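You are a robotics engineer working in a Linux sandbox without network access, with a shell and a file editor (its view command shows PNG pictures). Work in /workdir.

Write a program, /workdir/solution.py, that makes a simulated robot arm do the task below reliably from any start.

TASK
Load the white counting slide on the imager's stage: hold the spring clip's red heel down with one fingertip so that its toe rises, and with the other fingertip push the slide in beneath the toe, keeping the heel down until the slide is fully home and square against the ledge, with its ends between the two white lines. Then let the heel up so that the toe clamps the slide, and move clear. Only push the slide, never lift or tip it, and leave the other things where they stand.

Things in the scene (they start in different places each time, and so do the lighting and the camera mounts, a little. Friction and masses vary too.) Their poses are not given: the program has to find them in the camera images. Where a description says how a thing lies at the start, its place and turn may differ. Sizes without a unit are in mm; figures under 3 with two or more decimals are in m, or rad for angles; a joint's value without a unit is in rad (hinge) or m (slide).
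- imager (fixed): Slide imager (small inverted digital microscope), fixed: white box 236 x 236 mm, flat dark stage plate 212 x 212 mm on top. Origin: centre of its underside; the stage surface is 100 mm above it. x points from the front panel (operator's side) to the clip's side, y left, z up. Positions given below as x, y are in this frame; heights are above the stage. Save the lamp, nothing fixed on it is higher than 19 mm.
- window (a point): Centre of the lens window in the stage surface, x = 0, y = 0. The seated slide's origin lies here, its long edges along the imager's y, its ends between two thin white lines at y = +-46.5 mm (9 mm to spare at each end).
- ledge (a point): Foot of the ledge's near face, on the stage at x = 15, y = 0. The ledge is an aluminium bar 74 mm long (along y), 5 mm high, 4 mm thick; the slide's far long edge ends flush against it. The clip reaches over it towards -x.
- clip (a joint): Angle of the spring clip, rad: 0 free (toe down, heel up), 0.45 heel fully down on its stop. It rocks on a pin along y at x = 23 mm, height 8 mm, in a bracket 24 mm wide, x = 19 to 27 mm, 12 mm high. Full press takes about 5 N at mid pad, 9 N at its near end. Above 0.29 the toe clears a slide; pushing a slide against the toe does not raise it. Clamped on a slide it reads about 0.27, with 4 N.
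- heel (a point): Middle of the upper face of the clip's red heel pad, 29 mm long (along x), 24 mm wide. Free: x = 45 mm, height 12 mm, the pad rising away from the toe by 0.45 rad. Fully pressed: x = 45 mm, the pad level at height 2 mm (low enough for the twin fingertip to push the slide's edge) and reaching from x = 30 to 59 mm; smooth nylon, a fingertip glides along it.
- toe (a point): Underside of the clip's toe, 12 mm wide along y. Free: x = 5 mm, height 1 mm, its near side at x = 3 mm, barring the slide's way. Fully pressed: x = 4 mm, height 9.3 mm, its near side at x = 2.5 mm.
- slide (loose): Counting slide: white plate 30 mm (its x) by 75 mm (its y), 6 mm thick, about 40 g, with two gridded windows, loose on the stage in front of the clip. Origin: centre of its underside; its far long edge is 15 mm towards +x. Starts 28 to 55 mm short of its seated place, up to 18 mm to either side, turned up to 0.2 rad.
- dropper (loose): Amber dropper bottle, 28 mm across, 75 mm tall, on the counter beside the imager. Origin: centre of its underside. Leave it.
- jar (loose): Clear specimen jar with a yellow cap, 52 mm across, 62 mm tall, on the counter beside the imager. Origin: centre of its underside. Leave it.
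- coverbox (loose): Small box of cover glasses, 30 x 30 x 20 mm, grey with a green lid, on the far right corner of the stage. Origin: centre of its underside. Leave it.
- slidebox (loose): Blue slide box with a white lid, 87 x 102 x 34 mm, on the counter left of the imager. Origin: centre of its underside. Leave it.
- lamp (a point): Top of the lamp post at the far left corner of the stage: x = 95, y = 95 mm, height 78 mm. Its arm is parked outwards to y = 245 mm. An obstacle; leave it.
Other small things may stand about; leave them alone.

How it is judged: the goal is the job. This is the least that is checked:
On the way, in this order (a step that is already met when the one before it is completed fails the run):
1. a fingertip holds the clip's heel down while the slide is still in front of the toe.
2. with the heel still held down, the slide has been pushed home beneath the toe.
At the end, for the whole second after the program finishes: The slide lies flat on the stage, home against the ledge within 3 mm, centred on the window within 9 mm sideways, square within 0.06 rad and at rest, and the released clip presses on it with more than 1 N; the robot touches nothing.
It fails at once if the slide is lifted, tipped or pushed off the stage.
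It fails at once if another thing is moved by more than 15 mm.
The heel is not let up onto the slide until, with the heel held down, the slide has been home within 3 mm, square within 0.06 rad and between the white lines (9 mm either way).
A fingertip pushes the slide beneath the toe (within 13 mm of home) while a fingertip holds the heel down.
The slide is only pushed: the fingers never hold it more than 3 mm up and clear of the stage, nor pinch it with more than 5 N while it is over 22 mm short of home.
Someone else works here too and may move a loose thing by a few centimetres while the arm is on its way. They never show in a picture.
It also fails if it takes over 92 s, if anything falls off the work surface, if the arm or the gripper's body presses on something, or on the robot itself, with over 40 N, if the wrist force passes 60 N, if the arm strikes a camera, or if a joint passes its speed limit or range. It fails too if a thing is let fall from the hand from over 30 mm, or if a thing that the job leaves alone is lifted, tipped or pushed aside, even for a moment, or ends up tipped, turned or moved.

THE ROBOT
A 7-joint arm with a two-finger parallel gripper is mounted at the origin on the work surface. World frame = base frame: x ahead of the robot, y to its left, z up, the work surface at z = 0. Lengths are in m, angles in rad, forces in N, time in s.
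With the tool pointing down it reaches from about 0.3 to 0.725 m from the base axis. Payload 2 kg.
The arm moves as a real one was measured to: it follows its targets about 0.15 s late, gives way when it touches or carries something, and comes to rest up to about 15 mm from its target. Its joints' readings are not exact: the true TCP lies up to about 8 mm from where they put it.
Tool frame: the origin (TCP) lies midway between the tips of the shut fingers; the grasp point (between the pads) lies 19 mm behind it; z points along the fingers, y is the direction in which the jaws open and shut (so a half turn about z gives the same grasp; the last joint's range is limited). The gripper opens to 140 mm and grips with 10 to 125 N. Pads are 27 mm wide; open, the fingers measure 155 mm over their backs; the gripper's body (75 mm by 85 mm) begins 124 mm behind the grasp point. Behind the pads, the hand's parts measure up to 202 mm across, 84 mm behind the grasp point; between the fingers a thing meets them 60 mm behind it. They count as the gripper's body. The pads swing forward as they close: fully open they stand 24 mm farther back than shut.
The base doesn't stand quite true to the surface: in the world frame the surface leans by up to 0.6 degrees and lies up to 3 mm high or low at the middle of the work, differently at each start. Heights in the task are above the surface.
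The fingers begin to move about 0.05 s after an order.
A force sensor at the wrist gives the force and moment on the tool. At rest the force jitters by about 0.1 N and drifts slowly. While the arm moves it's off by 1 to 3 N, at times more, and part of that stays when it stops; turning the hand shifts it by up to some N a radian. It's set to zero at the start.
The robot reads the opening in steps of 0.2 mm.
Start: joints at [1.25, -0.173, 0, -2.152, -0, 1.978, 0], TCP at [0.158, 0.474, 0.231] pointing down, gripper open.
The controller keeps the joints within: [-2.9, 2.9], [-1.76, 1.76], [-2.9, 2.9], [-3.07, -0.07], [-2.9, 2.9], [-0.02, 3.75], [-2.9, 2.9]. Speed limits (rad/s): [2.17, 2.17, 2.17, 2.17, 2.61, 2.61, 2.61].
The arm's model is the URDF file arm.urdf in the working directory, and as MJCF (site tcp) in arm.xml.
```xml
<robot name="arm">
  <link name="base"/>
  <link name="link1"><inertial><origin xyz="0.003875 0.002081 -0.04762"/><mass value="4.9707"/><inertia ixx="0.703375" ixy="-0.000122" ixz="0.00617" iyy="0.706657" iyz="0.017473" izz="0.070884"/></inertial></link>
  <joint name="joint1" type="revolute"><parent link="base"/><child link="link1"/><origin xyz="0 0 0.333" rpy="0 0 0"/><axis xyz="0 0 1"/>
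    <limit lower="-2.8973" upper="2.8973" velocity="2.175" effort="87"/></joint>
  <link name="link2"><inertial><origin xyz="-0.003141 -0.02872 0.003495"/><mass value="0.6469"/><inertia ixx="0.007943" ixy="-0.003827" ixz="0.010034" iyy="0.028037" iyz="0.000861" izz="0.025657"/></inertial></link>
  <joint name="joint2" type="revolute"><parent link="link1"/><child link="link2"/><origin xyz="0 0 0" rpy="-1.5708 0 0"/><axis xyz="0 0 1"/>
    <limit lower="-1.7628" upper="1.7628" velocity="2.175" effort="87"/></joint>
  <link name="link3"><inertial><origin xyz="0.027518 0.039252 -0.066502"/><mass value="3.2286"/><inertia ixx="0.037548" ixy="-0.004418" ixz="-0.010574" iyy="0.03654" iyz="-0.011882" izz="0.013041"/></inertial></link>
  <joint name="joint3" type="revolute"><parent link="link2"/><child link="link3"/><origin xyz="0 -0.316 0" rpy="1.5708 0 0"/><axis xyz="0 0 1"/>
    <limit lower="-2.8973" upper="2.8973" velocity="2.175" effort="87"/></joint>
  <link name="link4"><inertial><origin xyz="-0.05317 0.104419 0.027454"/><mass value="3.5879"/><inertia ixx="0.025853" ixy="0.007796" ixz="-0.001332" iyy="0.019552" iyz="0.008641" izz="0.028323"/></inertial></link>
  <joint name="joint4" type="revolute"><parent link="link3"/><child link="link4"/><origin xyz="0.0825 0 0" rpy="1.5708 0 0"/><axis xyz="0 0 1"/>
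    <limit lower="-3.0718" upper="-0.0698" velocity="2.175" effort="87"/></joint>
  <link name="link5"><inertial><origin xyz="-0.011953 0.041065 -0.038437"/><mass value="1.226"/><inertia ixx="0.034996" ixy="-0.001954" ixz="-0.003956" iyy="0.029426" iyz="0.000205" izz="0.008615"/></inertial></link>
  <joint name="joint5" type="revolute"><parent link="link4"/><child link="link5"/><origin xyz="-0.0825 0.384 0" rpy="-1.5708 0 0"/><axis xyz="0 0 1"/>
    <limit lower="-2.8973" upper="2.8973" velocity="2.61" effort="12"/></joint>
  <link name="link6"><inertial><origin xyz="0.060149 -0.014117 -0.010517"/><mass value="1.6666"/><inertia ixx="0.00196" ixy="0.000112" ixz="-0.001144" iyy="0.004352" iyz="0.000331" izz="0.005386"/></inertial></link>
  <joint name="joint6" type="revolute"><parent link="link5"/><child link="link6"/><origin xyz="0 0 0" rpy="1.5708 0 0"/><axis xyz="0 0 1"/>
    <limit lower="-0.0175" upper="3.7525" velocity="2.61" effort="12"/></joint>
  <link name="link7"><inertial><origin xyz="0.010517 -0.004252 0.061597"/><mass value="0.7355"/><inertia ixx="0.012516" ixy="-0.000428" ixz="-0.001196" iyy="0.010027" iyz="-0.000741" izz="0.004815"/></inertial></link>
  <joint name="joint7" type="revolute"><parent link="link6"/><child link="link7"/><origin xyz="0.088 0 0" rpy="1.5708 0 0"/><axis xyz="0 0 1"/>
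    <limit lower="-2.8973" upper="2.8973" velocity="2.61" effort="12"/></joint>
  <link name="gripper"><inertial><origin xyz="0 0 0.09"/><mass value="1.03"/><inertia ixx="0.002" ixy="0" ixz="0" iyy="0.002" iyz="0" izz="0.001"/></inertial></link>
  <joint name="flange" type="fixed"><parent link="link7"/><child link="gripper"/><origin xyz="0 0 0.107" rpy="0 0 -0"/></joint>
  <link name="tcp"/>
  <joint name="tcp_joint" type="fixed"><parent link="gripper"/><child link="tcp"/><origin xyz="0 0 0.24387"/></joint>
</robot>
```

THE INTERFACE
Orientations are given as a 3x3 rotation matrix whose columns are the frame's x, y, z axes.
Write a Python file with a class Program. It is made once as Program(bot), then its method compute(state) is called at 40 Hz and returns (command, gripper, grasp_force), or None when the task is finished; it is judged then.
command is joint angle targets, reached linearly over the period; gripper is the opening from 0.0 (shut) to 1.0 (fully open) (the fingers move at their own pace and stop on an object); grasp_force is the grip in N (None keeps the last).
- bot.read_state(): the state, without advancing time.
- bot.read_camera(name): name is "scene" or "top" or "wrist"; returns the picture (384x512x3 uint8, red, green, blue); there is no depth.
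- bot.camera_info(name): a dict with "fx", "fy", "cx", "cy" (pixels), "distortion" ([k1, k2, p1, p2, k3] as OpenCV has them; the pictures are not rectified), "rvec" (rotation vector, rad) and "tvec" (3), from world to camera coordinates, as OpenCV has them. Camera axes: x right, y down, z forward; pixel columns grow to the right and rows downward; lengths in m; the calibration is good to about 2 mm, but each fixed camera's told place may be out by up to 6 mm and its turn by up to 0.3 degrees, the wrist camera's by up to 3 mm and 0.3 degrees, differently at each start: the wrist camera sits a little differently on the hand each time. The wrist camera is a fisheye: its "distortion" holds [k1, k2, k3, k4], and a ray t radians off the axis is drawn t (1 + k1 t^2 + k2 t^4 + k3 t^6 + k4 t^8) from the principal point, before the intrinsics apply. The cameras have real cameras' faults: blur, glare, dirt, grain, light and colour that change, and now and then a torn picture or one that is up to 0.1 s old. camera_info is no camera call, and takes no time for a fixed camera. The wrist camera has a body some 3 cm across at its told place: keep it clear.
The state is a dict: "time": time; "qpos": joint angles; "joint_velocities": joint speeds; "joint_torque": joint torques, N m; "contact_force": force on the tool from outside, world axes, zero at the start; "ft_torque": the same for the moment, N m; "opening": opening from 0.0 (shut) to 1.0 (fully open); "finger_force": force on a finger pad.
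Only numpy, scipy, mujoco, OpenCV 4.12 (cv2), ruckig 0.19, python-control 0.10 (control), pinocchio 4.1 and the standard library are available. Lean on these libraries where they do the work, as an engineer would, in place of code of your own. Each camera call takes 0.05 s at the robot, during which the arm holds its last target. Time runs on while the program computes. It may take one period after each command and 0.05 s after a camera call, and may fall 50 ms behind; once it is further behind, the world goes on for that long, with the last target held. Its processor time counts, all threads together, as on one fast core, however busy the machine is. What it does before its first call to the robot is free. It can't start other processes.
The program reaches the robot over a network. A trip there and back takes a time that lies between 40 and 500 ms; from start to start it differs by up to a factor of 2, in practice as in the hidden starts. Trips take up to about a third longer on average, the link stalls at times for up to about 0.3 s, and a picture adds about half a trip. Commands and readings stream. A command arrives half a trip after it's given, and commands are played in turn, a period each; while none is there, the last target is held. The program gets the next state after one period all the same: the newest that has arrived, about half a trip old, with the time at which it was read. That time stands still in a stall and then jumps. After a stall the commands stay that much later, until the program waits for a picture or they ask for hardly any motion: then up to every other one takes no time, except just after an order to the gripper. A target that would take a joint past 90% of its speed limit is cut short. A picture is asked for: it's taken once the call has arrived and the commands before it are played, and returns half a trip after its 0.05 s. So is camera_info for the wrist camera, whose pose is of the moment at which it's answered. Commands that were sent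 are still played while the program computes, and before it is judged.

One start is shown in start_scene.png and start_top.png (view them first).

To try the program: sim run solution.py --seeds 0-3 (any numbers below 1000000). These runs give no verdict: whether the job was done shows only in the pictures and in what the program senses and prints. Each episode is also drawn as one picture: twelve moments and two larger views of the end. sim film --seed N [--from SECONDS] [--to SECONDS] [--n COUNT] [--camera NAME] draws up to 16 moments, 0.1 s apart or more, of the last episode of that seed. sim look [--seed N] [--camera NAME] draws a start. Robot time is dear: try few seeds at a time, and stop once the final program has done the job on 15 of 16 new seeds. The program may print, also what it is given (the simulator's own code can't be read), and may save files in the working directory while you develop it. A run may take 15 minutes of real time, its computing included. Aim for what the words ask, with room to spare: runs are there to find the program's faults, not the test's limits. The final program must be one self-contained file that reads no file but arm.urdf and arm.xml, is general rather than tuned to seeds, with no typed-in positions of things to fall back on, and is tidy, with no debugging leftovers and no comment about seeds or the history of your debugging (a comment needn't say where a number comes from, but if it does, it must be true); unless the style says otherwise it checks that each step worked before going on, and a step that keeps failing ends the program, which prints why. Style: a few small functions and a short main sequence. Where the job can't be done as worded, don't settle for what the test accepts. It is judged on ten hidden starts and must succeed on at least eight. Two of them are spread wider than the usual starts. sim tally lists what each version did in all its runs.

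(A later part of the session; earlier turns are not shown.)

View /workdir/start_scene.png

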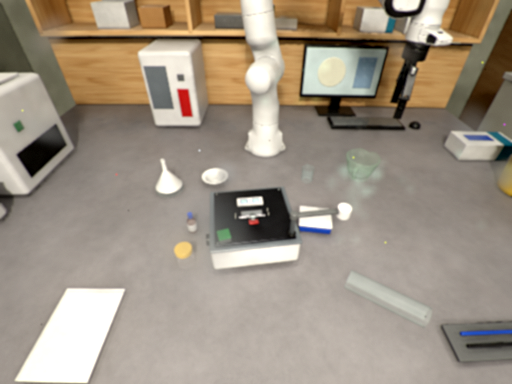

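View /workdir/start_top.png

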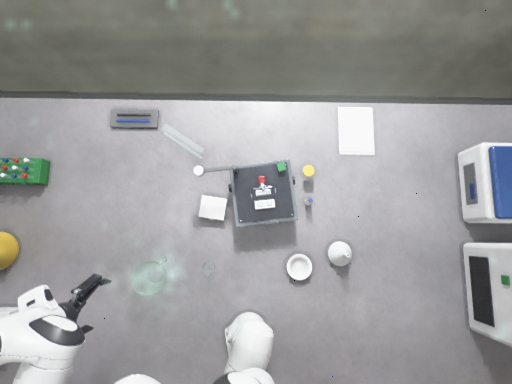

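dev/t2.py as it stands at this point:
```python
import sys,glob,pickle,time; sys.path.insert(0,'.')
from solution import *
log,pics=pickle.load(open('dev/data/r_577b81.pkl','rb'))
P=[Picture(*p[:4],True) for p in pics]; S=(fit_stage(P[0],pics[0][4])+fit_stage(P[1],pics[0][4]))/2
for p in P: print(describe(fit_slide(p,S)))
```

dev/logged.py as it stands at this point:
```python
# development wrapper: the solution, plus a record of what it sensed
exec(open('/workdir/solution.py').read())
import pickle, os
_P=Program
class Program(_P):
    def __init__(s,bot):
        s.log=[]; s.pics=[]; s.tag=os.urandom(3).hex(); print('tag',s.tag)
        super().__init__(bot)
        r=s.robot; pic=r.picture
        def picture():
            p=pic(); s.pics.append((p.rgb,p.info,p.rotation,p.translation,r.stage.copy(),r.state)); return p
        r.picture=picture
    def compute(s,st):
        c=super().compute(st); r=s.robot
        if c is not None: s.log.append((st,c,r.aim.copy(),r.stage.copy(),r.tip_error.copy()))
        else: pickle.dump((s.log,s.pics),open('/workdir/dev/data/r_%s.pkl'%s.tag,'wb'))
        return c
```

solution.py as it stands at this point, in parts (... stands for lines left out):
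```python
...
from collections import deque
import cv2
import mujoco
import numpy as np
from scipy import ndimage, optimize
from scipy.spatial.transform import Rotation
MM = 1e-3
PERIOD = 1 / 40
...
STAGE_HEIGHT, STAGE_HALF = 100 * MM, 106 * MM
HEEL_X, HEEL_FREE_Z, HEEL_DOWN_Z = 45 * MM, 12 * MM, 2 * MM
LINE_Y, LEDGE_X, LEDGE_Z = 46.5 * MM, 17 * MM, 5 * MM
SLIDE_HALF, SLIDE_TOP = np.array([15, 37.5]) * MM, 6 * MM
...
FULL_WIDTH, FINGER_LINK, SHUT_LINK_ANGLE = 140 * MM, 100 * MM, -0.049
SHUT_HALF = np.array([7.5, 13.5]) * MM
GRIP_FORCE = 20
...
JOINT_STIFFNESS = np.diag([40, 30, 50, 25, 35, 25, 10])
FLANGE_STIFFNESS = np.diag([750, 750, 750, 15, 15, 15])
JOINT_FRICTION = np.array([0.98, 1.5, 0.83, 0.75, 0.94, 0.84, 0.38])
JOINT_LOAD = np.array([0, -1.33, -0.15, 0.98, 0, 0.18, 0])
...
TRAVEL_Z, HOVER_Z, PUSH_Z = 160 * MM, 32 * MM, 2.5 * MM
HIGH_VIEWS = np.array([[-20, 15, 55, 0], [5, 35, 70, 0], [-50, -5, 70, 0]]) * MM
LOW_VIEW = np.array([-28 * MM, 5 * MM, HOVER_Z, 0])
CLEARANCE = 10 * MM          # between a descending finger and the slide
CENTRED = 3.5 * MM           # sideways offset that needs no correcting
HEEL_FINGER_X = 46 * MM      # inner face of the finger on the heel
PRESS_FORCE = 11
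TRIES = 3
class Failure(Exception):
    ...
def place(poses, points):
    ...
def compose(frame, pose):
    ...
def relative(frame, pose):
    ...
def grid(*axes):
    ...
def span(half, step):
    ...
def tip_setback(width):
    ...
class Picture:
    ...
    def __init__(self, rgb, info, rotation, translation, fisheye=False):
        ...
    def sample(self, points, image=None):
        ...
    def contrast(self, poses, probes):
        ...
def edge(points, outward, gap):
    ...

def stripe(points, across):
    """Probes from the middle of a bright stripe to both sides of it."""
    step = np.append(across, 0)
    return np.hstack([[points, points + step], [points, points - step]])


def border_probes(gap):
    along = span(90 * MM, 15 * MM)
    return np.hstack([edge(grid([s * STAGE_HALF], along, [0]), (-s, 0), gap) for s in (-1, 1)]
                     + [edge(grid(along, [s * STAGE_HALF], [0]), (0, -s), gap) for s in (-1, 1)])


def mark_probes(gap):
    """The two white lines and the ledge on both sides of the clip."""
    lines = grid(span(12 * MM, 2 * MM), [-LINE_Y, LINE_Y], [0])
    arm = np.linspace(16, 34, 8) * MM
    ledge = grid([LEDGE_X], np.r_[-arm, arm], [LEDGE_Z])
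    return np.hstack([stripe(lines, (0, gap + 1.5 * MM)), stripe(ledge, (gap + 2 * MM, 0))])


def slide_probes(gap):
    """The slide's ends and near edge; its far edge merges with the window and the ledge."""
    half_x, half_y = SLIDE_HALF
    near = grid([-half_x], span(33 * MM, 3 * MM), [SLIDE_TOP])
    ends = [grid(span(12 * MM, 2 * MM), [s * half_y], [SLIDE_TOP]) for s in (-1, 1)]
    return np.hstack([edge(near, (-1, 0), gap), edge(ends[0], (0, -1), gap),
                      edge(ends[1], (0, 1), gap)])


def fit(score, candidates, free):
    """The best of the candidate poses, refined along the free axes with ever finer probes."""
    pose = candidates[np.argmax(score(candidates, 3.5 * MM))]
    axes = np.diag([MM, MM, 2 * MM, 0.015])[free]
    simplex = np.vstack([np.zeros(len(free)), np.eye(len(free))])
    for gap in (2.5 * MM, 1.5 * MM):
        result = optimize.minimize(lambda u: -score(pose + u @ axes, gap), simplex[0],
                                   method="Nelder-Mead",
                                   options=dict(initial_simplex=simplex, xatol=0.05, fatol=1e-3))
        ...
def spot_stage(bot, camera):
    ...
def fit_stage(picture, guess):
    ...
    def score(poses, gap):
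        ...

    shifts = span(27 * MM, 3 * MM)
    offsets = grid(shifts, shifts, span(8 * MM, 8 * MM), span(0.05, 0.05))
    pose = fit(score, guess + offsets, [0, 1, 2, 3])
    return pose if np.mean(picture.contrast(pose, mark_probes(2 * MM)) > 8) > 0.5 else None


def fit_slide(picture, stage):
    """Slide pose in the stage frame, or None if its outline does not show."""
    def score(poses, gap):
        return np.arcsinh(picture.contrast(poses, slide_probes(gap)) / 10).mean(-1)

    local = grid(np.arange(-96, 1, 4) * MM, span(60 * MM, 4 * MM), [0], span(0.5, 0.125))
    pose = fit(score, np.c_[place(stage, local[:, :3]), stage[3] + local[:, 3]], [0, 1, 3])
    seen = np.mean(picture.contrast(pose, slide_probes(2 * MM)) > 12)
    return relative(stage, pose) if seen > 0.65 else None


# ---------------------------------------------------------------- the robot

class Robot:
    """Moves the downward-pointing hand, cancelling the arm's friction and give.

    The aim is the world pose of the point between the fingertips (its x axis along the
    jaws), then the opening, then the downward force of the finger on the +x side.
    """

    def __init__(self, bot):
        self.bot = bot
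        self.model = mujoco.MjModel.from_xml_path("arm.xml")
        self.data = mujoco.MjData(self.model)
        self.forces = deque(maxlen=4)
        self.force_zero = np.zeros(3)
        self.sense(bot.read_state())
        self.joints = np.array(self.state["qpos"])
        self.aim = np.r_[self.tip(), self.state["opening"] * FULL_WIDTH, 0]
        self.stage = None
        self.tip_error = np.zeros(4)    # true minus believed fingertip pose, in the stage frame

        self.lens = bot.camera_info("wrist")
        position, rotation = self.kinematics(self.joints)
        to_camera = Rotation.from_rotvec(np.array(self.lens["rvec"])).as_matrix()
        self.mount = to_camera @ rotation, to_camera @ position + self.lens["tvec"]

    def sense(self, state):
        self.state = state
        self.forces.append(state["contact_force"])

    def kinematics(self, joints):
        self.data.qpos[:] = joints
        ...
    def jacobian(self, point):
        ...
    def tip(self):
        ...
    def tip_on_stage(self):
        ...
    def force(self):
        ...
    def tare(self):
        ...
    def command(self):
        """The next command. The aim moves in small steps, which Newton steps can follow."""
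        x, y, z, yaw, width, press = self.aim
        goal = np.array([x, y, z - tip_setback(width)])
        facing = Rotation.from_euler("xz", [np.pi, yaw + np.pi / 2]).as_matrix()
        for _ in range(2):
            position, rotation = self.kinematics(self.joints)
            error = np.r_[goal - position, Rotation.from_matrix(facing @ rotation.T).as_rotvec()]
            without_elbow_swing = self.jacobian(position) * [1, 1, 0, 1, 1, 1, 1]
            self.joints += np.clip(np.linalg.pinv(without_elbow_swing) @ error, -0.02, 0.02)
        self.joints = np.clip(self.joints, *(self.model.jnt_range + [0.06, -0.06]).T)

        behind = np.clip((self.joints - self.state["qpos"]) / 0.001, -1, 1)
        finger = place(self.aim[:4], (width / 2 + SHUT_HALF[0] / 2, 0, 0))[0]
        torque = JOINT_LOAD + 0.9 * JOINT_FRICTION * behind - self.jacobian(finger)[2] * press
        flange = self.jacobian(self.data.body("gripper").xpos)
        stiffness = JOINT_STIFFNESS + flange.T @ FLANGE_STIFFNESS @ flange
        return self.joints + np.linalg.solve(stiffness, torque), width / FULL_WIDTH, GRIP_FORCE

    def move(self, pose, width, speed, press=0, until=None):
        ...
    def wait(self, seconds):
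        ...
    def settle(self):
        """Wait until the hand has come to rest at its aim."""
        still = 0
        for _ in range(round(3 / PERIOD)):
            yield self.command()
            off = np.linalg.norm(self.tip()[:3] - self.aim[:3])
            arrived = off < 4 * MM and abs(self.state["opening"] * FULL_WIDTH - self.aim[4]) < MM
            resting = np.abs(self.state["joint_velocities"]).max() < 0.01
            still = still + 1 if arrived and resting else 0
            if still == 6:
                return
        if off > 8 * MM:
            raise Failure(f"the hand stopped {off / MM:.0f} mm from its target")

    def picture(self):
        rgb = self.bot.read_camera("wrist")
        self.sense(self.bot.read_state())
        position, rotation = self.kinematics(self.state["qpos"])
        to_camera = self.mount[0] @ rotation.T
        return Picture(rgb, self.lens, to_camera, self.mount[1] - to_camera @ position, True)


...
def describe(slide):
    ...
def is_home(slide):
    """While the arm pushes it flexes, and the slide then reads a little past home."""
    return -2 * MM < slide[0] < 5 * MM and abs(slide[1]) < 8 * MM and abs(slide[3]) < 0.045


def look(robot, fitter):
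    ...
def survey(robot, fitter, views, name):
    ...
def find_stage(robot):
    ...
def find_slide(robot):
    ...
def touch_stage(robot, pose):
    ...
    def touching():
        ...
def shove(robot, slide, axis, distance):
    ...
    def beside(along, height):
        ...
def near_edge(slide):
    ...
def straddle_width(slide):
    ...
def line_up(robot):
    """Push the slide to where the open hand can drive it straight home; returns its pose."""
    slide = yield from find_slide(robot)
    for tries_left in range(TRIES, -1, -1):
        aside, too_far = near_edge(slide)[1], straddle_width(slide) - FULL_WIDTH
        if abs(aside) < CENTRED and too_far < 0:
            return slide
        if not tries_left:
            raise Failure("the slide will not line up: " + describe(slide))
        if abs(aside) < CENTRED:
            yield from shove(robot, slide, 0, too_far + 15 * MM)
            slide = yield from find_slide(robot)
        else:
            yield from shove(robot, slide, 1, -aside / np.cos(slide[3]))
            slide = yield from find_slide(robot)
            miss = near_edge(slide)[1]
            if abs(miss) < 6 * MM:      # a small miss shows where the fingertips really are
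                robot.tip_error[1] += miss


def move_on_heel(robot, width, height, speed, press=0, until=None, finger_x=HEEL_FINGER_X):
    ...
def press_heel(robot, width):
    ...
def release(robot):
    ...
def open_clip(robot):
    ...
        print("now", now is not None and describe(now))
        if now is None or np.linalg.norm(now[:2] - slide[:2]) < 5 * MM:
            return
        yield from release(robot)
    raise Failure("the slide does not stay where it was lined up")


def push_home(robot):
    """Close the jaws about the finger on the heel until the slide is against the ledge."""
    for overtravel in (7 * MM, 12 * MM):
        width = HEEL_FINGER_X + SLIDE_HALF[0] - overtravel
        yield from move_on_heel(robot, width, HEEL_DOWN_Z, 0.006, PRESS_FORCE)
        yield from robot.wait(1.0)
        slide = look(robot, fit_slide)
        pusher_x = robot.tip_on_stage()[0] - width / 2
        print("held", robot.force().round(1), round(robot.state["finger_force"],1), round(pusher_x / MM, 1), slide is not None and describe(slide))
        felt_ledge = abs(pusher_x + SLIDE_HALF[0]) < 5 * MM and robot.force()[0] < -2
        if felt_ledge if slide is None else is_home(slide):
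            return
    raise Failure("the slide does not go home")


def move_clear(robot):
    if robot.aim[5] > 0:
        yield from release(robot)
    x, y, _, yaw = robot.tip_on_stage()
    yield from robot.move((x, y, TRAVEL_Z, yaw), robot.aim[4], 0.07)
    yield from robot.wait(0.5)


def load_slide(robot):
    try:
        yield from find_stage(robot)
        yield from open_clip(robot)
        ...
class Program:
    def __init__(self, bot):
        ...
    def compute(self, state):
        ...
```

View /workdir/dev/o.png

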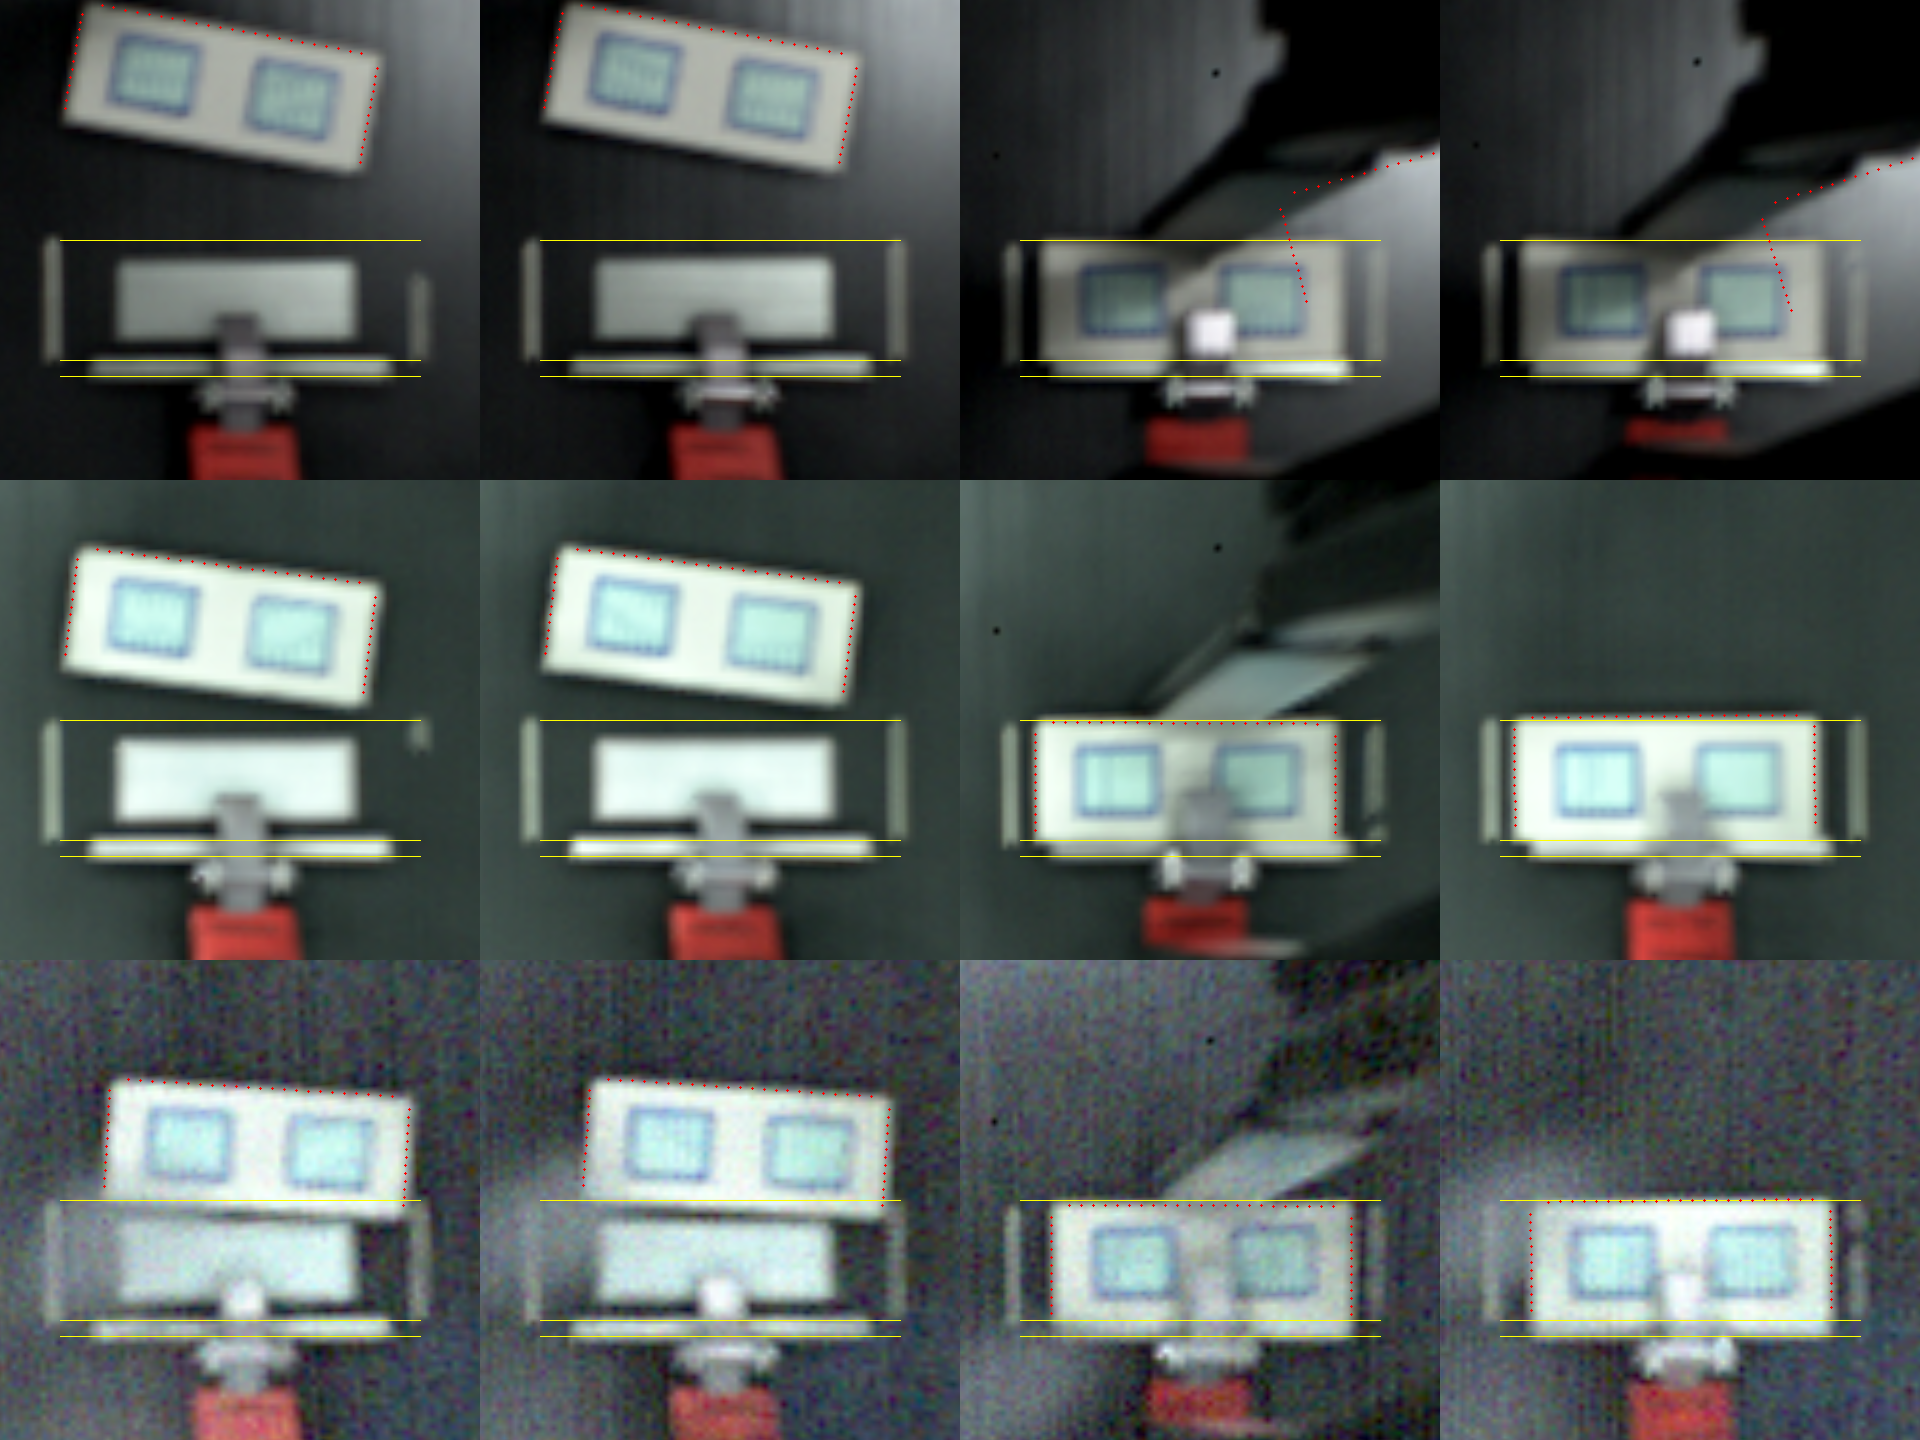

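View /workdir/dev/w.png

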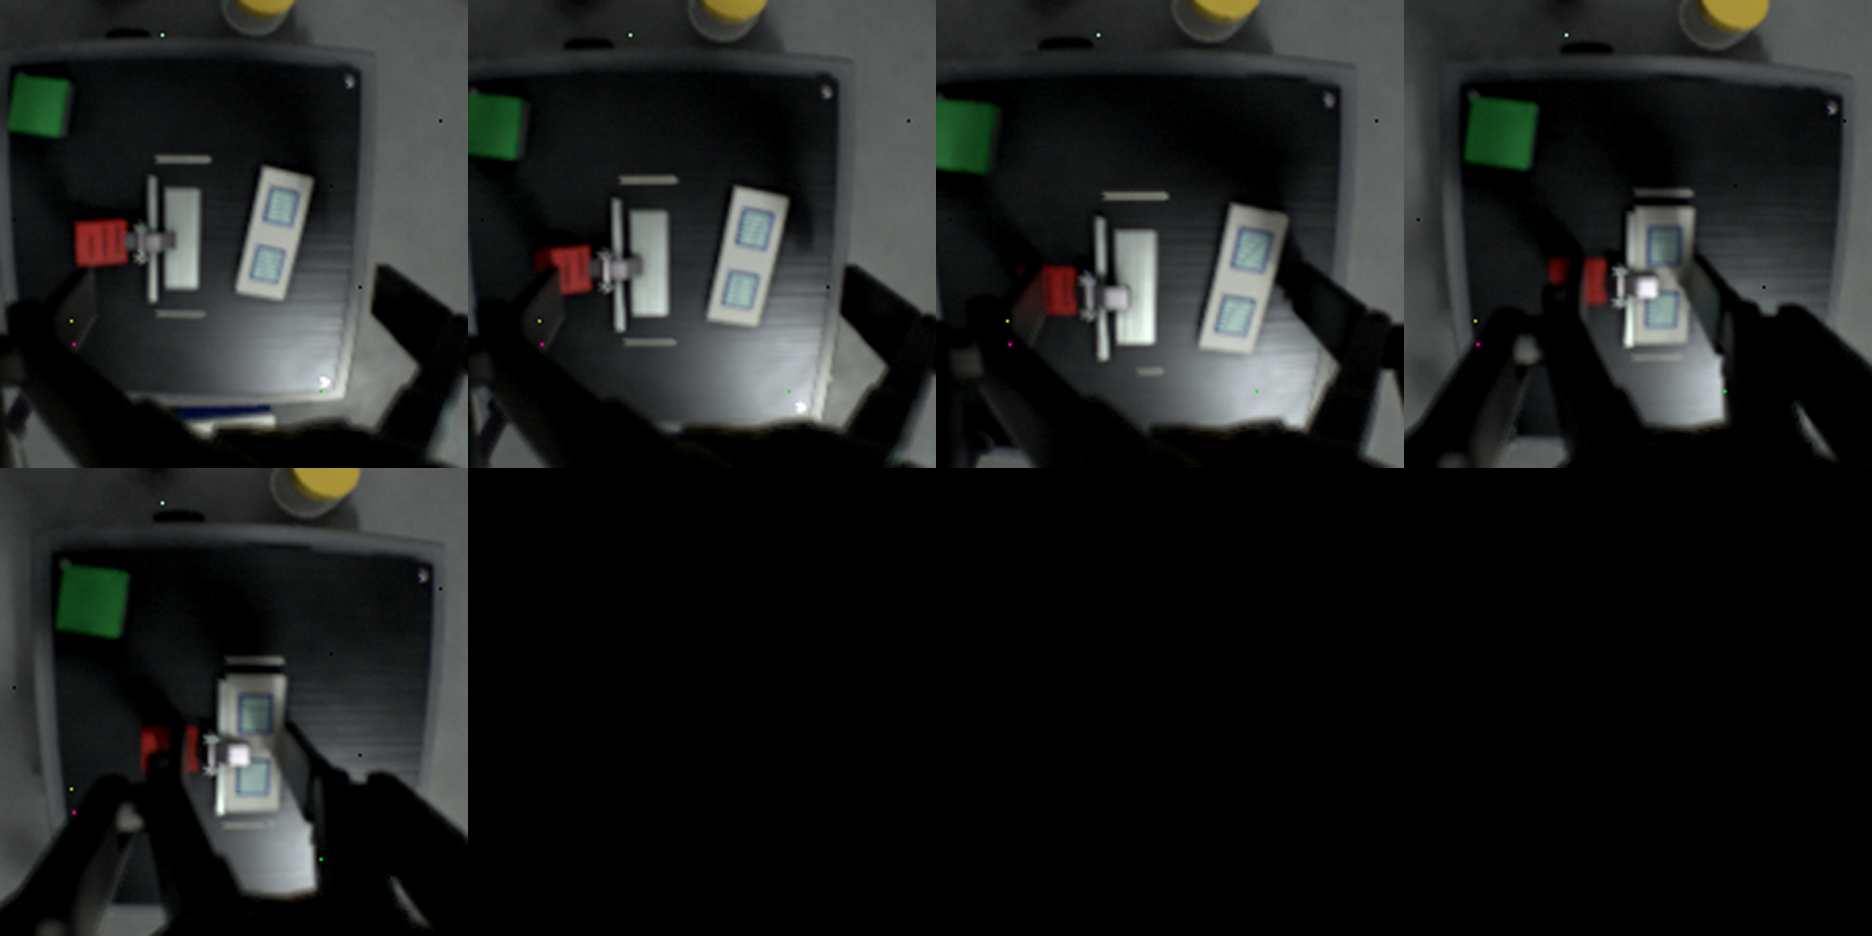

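```bash
cd /workdir; python - <<'E'
s=open('solution.py').read()
a=s.index('def slide_probes('); b=s.index('def fit(')
s=s[:a]+'''def slide_probes(gap):
    """The slide's near edge and ends, equally many on each.

    Its far edge is left out because it merges with the window and the ledge.
    """
    half_x, half_y = SLIDE_HALF
    along = np.linspace(-0.87, 0.87, 16)
    near = edge(grid([-half_x], along * half_y, [SLIDE_TOP]), (-1, 0), gap)
    ends = [edge(grid(along * half_x, [s * half_y], [SLIDE_TOP]), (0, s), gap) for s in (-1, 1)]
    return np.hstack([near, *ends])


'''+s[b:]
a=s.index('def fit_slide('); b=s.index('# ---------------------------------------------------------------- the robot')
s=s[:a]+'''def fit_slide(picture, stage):
    """Slide pose in the stage frame, or None unless all three of its edges show."""
    def score(poses, gap):
        return np.arcsinh(picture.contrast(poses, slide_probes(gap)) / 10).mean(-1)

    def faintest_edge(poses, gap):
        seen = np.tanh(picture.contrast(poses, slide_probes(gap)) / 20)
        return seen.reshape(len(poses), 3, -1).mean(2).min(1)

    local = grid(np.arange(-92, 1, 4) * MM, span(56 * MM, 4 * MM), [0], span(0.5, 0.125))
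    poses = np.c_[place(stage, local[:, :3]), stage[3] + local[:, 3]]
    pose = fit(score, poses[np.argsort(-faintest_edge(poses, 3.5 * MM))[:5]], [0, 1, 3])
    return relative(stage, pose) if faintest_edge([pose], 2 * MM)[0] > 0.5 else None


'''+s[b:]
a=s.index('def push_home('); b=s.index('def move_clear')
s=s[:a]+'''def push_home(robot):
    """Close the jaws about the finger on the heel until the slide is felt and seen home."""
    home_width = HEEL_FINGER_X + SLIDE_HALF[0]
    yield from move_on_heel(robot, home_width + 4 * MM, HEEL_DOWN_Z, 0.007, PRESS_FORCE)
    heel_only = robot.state["finger_force"]

    def blocked():
        return robot.state["finger_force"] > heel_only + 1.5

    for until in (blocked, None):
        yield from move_on_heel(robot, home_width - 10 * MM, HEEL_DOWN_Z, 0.0018, PRESS_FORCE, until)
        yield from robot.wait(0.6)
        slide = look(robot, fit_slide)
        pusher_x = robot.tip_on_stage()[0] - robot.aim[4] / 2
        print("held", robot.force().round(1), round(heel_only,1), round(robot.state["finger_force"],1), round(pusher_x / MM, 1), slide is not None and describe(slide))
        felt_ledge = blocked() and abs(pusher_x + SLIDE_HALF[0]) < 6 * MM
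        if felt_ledge and (slide is None or is_home(slide)):
            return
    raise Failure("the slide does not go home")


'''+s[b:]
open('solution.py','w').write(s)
E
cat > dev/t2.py <<'E'
import sys,glob,pickle,time; sys.path.insert(0,'.')
from solution import *
rng=np.random.default_rng(0); yy,xx=np.mgrid[:384,:512]
def degrade(im):
    c=rng.uniform([200,130],[330,260]); s=rng.uniform(20,60)
    g=np.exp(-((xx-c[0])**2+(yy-c[1])**2)/2/s**2)[...,None]*rng.uniform(40,170)
    return np.clip(cv2.GaussianBlur(im,(0,0),rng.uniform(.3,1.2))*rng.uniform(.5,1.2)+g+rng.normal(0,rng.uniform(2,12),im.shape),0,255).astype(np.uint8)
n=[0,0,0]; ns=[0,0,0]
for fn in sorted(glob.glob('dev/data/r_*')):
    if len(sys.argv)>1 and fn[-10:-4] not in sys.argv: continue
    log,pics=pickle.load(open(fn,'rb')); S=log[-1][3]; out=[]
    for p in pics[1::2]:
        sl=fit_slide(Picture(*p[:4],True),S)
        out.append('None' if sl is None else '(%.1f %.1f %.3f)'%(sl[0]*1e3,sl[1]*1e3,sl[3]))
        for _ in range(3):
            d=fit_slide(Picture(degrade(p[0]),*p[1:4],True),S)
            k=1 if d is None else 0 if sl is not None and np.all(np.abs(d-sl)<[.002,.002,1,.04]) else 2; n[k]+=1
            if k==2: out.append('BAD%s'%(d*1e3).round(1))
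    for _ in range(6):
        d=fit_stage(Picture(degrade(pics[0][0]),*pics[0][1:4],True),S+rng.uniform(-1,1,4)*[.022,.022,.01,.06])
        k=1 if d is None else 0 if np.all(np.abs(d-S)<[.002,.002,.004,.025]) else 2; ns[k]+=1
        if k==2: out.append('STAGEBAD%s'%((d-S)*1e3).round(1))
    print(fn[-10:-4],*out)
print('slide ok/none/bad',n,'stage',ns)
E
python dev/t2.py
```

```text
2aa00c (-45.1 -2.9 -0.050) (-44.8 -3.6 -0.042) (2.4 -2.5 -0.026) BAD[  0.  -60.3   0.  -24.7] (2.6 -2.6 -0.028)
2c9534 (-45.1 -2.9 -0.050) (-44.8 -3.6 -0.042) (-44.6 -2.9 -0.043) (2.3 -2.1 -0.026) (1.0 -2.5 -0.008)
432f50 (-51.8 -2.9 -0.142) (-51.8 -2.9 -0.137) (0.6 0.1 -0.009) (-0.3 -0.5 0.002)
474e38 (-52.9 -4.7 -0.186) (-52.9 -4.8 -0.181) (-53.0 -5.2 -0.175) (1.3 -2.4 -0.009) (1.4 -2.5 -0.014)
577b81 (-33.1 15.0 0.093) (-31.8 3.4 0.103) (-1.3 0.8 0.010) (-1.3 0.8 0.009) (-1.3 0.8 0.009)
76d057 (-28.1 4.1 -0.060) (-28.2 4.1 -0.066) (-29.2 -1.1 -0.073) (-28.8 -0.7 -0.067) (1.5 0.3 -0.007) (0.2 0.3 0.011)
be0bee (-32.9 14.6 0.087) (-33.2 14.1 0.081) (-32.4 2.5 0.082) (0.8 0.5 0.009) (-1.0 0.8 -0.004)
e3516c (-38.3 -4.8 -0.125) (-38.6 -4.9 -0.122) (-38.7 -5.3 -0.129) (0.8 -3.6 -0.004) (-0.9 -3.8 0.008)
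fb5e3a (-38.4 7.8 -0.177) (-38.4 7.6 -0.173) (-40.6 -0.4 -0.168) (1.2 2.0 0.002) (-0.1 1.5 0.001)
slide ok/none/bad [116, 15, 1] stage [54, 0, 0]
```

```bash
cd /workdir; sim run dev/logged.py --seeds 5,8,11,12,14 | grep -v drawn | tee dev/out.txt; python dev/plot.py $(grep -o 'tag .*' dev/out.txt | sed -n 3p| cut -c5-)
```

View /workdir/dev/p.png

```text
seed 5: ran (29.87 s, 0.93 s of it while the program computed)
  peaks (forces smoothed over 0.04 s; joint_speed as a share of its limit): {'wrist_N': 12.78, 'joint_speed': 0.33}
  printed:
    tag df9366
    Slide: 52.9 mm short of home, -4.8 mm sideways, turned -0.181 rad
    pressed [-2.   0.8 11. ] [0.  0.  0.3 0. ] 45.3
    now 53.0 mm short of home, -5.1 mm sideways, turned -0.173 rad
    held [-1.   0.5 10.4] 5.0 7.9 -13.9 -1.0 mm short of home, -2.3 mm sideways, turned -0.011 rad
    Slide: 0.1 mm short of home, -2.4 mm sideways, turned -0.000 rad
    The slide is loaded.
seed 8: ran (28.49 s, 0.9 s of it while the program computed)
  peaks (forces smoothed over 0.04 s; joint_speed as a share of its limit): {'wrist_N': 14.01, 'joint_speed': 0.39}
  printed:
    tag 3a707e
    Slide: 32.2 mm short of home, -3.9 mm sideways, turned -0.057 rad
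    pressed [-1.6  0.3 10.9] [0.  0.  2.1 0. ] 45.3
    now 31.9 mm short of home, -3.8 mm sideways, turned -0.063 rad
    held [-1.   0.4 10.6] 5.2 8.1 -15.8 0.0 mm short of home, -3.2 mm sideways, turned -0.014 rad
    Slide: 1.0 mm short of home, -3.4 mm sideways, turned -0.004 rad
    The slide is loaded.
seed 11: ran (40.78 s, 0.97 s of it while the program computed)
  peaks (forces smoothed over 0.04 s; joint_speed as a share of its limit): {'wrist_N': 12.51, 'joint_speed': 0.37}
  printed:
    tag e0779f
    Slide: 50.8 mm short of home, +15.5 mm sideways, turned -0.155 rad
    Slide: 54.1 mm short of home, +0.1 mm sideways, turned -0.155 rad
    pressed [-2.4  0.9 11.3] [ 0.   2.4 -0.   0. ] 45.3
    now 54.1 mm short of home, -0.3 mm sideways, turned -0.158 rad
    held [-0.8  0.8  9.8] 4.8 7.4 -13.6 -0.6 mm short of home, +0.7 mm sideways, turned -0.007 rad
    Slide: 0.4 mm short of home, +0.6 mm sideways, turned -0.003 rad
    The slide is loaded.
seed 12: ran (40.03 s, 1.11 s of it while the program computed)
  peaks (forces smoothed over 0.04 s; joint_speed as a share of its limit): {'wrist_N': 12.2, 'joint_speed': 0.32}
  printed:
    tag c979b6
    Slide: 45.6 mm short of home, -10.0 mm sideways, turned -0.160 rad
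    Slide: 44.4 mm short of home, -2.7 mm sideways, turned -0.154 rad
    pressed [-2.4 -0.5 11.2] [ 0.  -0.4  2.3  0. ] 45.5
    now 44.4 mm short of home, -3.1 mm sideways, turned -0.155 rad
    held [-2.   1.3  9.8] 5.0 8.7 -15.1 -0.1 mm short of home, -1.8 mm sideways, turned -0.013 rad
    Slide: 0.7 mm short of home, -1.9 mm sideways, turned +0.001 rad
    The slide is loaded.
seed 14: ran (30.2 s, 0.9 s of it while the program computed)
  peaks (forces smoothed over 0.04 s; joint_speed as a share of its limit): {'wrist_N': 14.35, 'joint_speed': 0.37}
  printed:
    tag 706355
    Slide: 37.8 mm short of home, +1.3 mm sideways, turned +0.086 rad
    pressed [-1.9  0.6 11.3] [0.  0.  1.4 0. ] 44.7
    now 38.0 mm short of home, +1.7 mm sideways, turned +0.089 rad
    held [-1.5 -0.1 10.8] 5.2 8.1 -14.3 0.0 mm short of home, +1.3 mm sideways, turned +0.000 rad
    Slide: 0.2 mm short of home, +0.7 mm sideways, turned +0.002 rad
    The slide is loaded.
5 run
```

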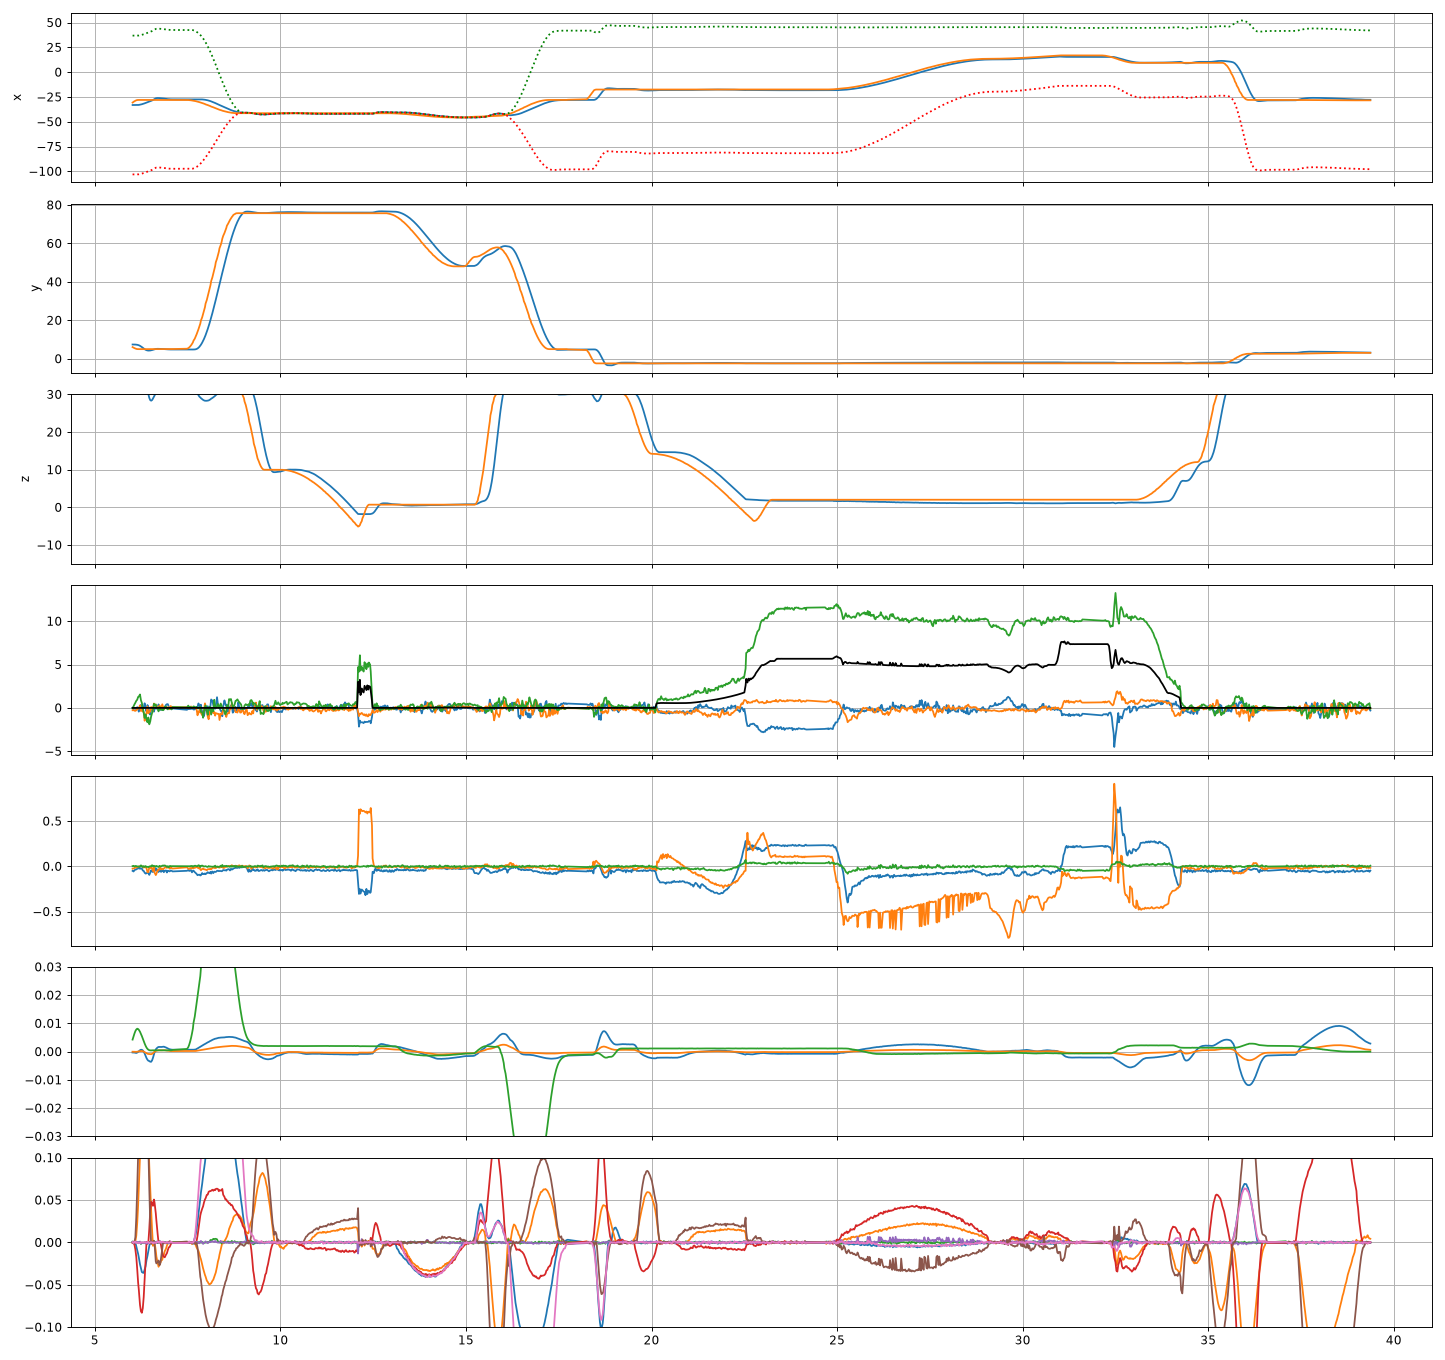

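```bash
cd /workdir; python - <<'E'
import re
s=open('solution.py').read()
s=''.join(l for l in s.splitlines(True) if not re.match(r'\s*print\("(pressed|now|held)"',l))
s=s.replace('''    def sense(self, state):''','''    @property
    def width(self):
        return self.aim[4]

    @property
    def pressing(self):
        return self.aim[5] > 0

    def sense(self, state):''')
s=s.replace('robot.aim[4]','robot.width').replace('robot.aim[5] > 0','robot.pressing').replace('FULL_WIDTH - self.aim[4])','FULL_WIDTH - self.width)')
s=s.replace('''        yield from move_on_heel(robot, home_width - 10 * MM, HEEL_DOWN_Z, 0.0018, PRESS_FORCE, until)
''','''        yield from move_on_heel(robot, home_width - 10 * MM, HEEL_DOWN_Z, 0.0018, PRESS_FORCE,
                                until)
''')
s=s.replace('''        behind = np.clip(''','''        # Offset the targets by the torque needed to overcome friction and to press.
        behind = np.clip(''')
s=s.replace('''    def picture(self):
''','''    def picture(self):
        """A wrist picture, placed in the world by the joint readings; take it at rest."""
''')
s=s.replace('''        self.lens = bot.camera_info("wrist")
''','''        self.lens = bot.camera_info("wrist")     # its pose at rest gives the hand-eye transform
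''')
s=s.replace('''def border_probes(gap):
''','''def border_probes(gap):
    """The outline of the dark stage plate."""
''')
s=s.replace('''    """While the arm pushes it flexes, and the slide then reads a little past home."""''','''    """Allows for the arm's flex under load, which makes the slide read past home."""''')
open('solution.py','w').write(s)
E
awk 'length>100' solution.py; python -m pyflakes solution.py 2>&1 | head
cat > dev/stress.py <<'E'
# development only: first push the slide to an awkward place, and fake one "moved" sighting
exec(open('/workdir/dev/logged.py').read())
_find_stage=find_stage; _look=look; faked=[]
def find_stage(robot):
    yield from _find_stage(robot)
    s=yield from find_slide(robot)
    yield from shove(robot,s,0,-.022)
    s=yield from find_slide(robot)
    yield from shove(robot,s,1,-.035)
    robot.tip_error[:]=0; print('--- normal flow from t =',robot.state['time'])
def look(robot,fitter):
    p=_look(robot,fitter)
    if robot.pressing and not faked: faked.append(1); print('faking a moved slide'); return p+[.02,0,0,0]
    return p
E
sim run dev/stress.py --seeds 5
```

```text
seed 5: stopped at 92.01 s: out of time (92.01 s, 1.74 s of it while the program computed)
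  peaks (forces smoothed over 0.04 s; joint_speed as a share of its limit): {'wrist_N': 14.31, 'joint_speed': 0.33}
  printed:
    tag aa440e
    Slide: 52.9 mm short of home, -4.8 mm sideways, turned -0.181 rad
    Slide: 74.0 mm short of home, -1.1 mm sideways, turned -0.178 rad
    --- normal flow from t = 27.3667
    Slide: 81.9 mm short of home, -36.0 mm sideways, turned -0.176 rad
    Slide: 75.4 mm short of home, -3.4 mm sideways, turned -0.176 rad
    Slide: 52.2 mm short of home, -7.7 mm sideways, turned -0.177 rad
    Slide: 51.0 mm short of home, -2.7 mm sideways, turned -0.182 rad
    faking a moved slide
    Slide: 51.1 mm short of home, -2.8 mm sideways, turned -0.179 rad
seed 5 drawn, picture: /workdir/pics/film_19_5.png
1 run
```

```bash
cd /workdir; python - <<'E'
s=open('solution.py').read()
s=s.replace('''        if abs(aside) < CENTRED:
            yield from shove(robot, slide, 0''','''        if too_far >= 0:
            yield from shove(robot, slide, 0''')
open('solution.py','w').write(s)
E
sim run solution.py --seeds 1000-1007 | tee dev/final1.txt
```

```text
seed 1000: ran (39.71 s, 1.23 s of it while the program computed)
  peaks (forces smoothed over 0.04 s; joint_speed as a share of its limit): {'wrist_N': 12.56, 'joint_speed': 0.31}
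  printed:
    Slide: 41.2 mm short of home, -10.8 mm sideways, turned +0.095 rad
    Slide: 42.2 mm short of home, +2.0 mm sideways, turned +0.098 rad
    Slide: 1.0 mm short of home, -0.6 mm sideways, turned +0.007 rad
    The slide is loaded.
seed 1001: ran (41.22 s, 1.19 s of it while the program computed)
  peaks (forces smoothed over 0.04 s; joint_speed as a share of its limit): {'wrist_N': 15.59, 'joint_speed': 0.46}
  printed:
    Slide: 52.7 mm short of home, -10.6 mm sideways, turned -0.161 rad
    Slide: 51.5 mm short of home, +0.9 mm sideways, turned -0.162 rad
    Slide: 0.4 mm short of home, +5.0 mm sideways, turned +0.005 rad
    The slide is loaded.
seed 1002: ran (40.75 s, 1.12 s of it while the program computed)
  peaks (forces smoothed over 0.04 s; joint_speed as a share of its limit): {'wrist_N': 13.96, 'joint_speed': 0.4}
  printed:
    Slide: 46.3 mm short of home, +2.5 mm sideways, turned -0.160 rad
    Slide: 47.1 mm short of home, -1.2 mm sideways, turned -0.158 rad
    Slide: 0.5 mm short of home, +0.2 mm sideways, turned -0.004 rad
    The slide is loaded.
seed 1003: ran (40.29 s, 1.12 s of it while the program computed)
  peaks (forces smoothed over 0.04 s; joint_speed as a share of its limit): {'wrist_N': 15.28, 'joint_speed': 0.4}
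  printed:
    Slide: 34.7 mm short of home, +7.9 mm sideways, turned +0.043 rad
    Slide: 34.4 mm short of home, +1.7 mm sideways, turned +0.046 rad
    Slide: 0.4 mm short of home, +0.9 mm sideways, turned +0.003 rad
    The slide is loaded.
seed 1004: ran (41.08 s, 1.04 s of it while the program computed)
  peaks (forces smoothed over 0.04 s; joint_speed as a share of its limit): {'wrist_N': 13.99, 'joint_speed': 0.41}
  printed:
    Slide: 38.5 mm short of home, +11.6 mm sideways, turned +0.017 rad
    Slide: 38.2 mm short of home, +1.3 mm sideways, turned +0.012 rad
    Slide: 0.9 mm short of home, +1.0 mm sideways, turned +0.000 rad
    The slide is loaded.
seed 1005: ran (39.25 s, 1.02 s of it while the program computed)
  peaks (forces smoothed over 0.04 s; joint_speed as a share of its limit): {'wrist_N': 13.41, 'joint_speed': 0.38}
  printed:
    Slide: 32.9 mm short of home, +17.3 mm sideways, turned -0.003 rad
    Slide: 34.1 mm short of home, -3.0 mm sideways, turned -0.007 rad
    Slide: 1.2 mm short of home, -2.8 mm sideways, turned +0.008 rad
    The slide is loaded.
seed 1006: ran (40.03 s, 1.12 s of it while the program computed)
  peaks (forces smoothed over 0.04 s; joint_speed as a share of its limit): {'wrist_N': 14.21, 'joint_speed': 0.39}
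  printed:
    Slide: 32.8 mm short of home, -5.8 mm sideways, turned -0.048 rad
    Slide: 32.9 mm short of home, -1.3 mm sideways, turned -0.033 rad
    Slide: 0.2 mm short of home, -1.0 mm sideways, turned +0.008 rad
    The slide is loaded.
seed 1007: ran (39.95 s, 1.06 s of it while the program computed)
  peaks (forces smoothed over 0.04 s; joint_speed as a share of its limit): {'wrist_N': 12.31, 'joint_speed': 0.3}
  printed:
    Slide: 39.0 mm short of home, +13.8 mm sideways, turned -0.125 rad
    Slide: 42.1 mm short of home, -3.7 mm sideways, turned -0.128 rad
    Slide: 0.8 mm short of home, -3.1 mm sideways, turned +0.001 rad
    The slide is loaded.
seed 1000 drawn, picture: /workdir/pics/film_27_1000.png
seed 1001 drawn, picture: /workdir/pics/film_27_1001.png
seed 1002 drawn, picture: /workdir/pics/film_27_1002.png
seed 1003 drawn, picture: /workdir/pics/film_27_1003.png
seed 1004 drawn, picture: /workdir/pics/film_27_1004.png
seed 1005 drawn, picture: /workdir/pics/film_27_1005.png
seed 1006 drawn, picture: /workdir/pics/film_27_1006.png
seed 1007 drawn, picture: /workdir/pics/film_27_1007.png
8 run
```

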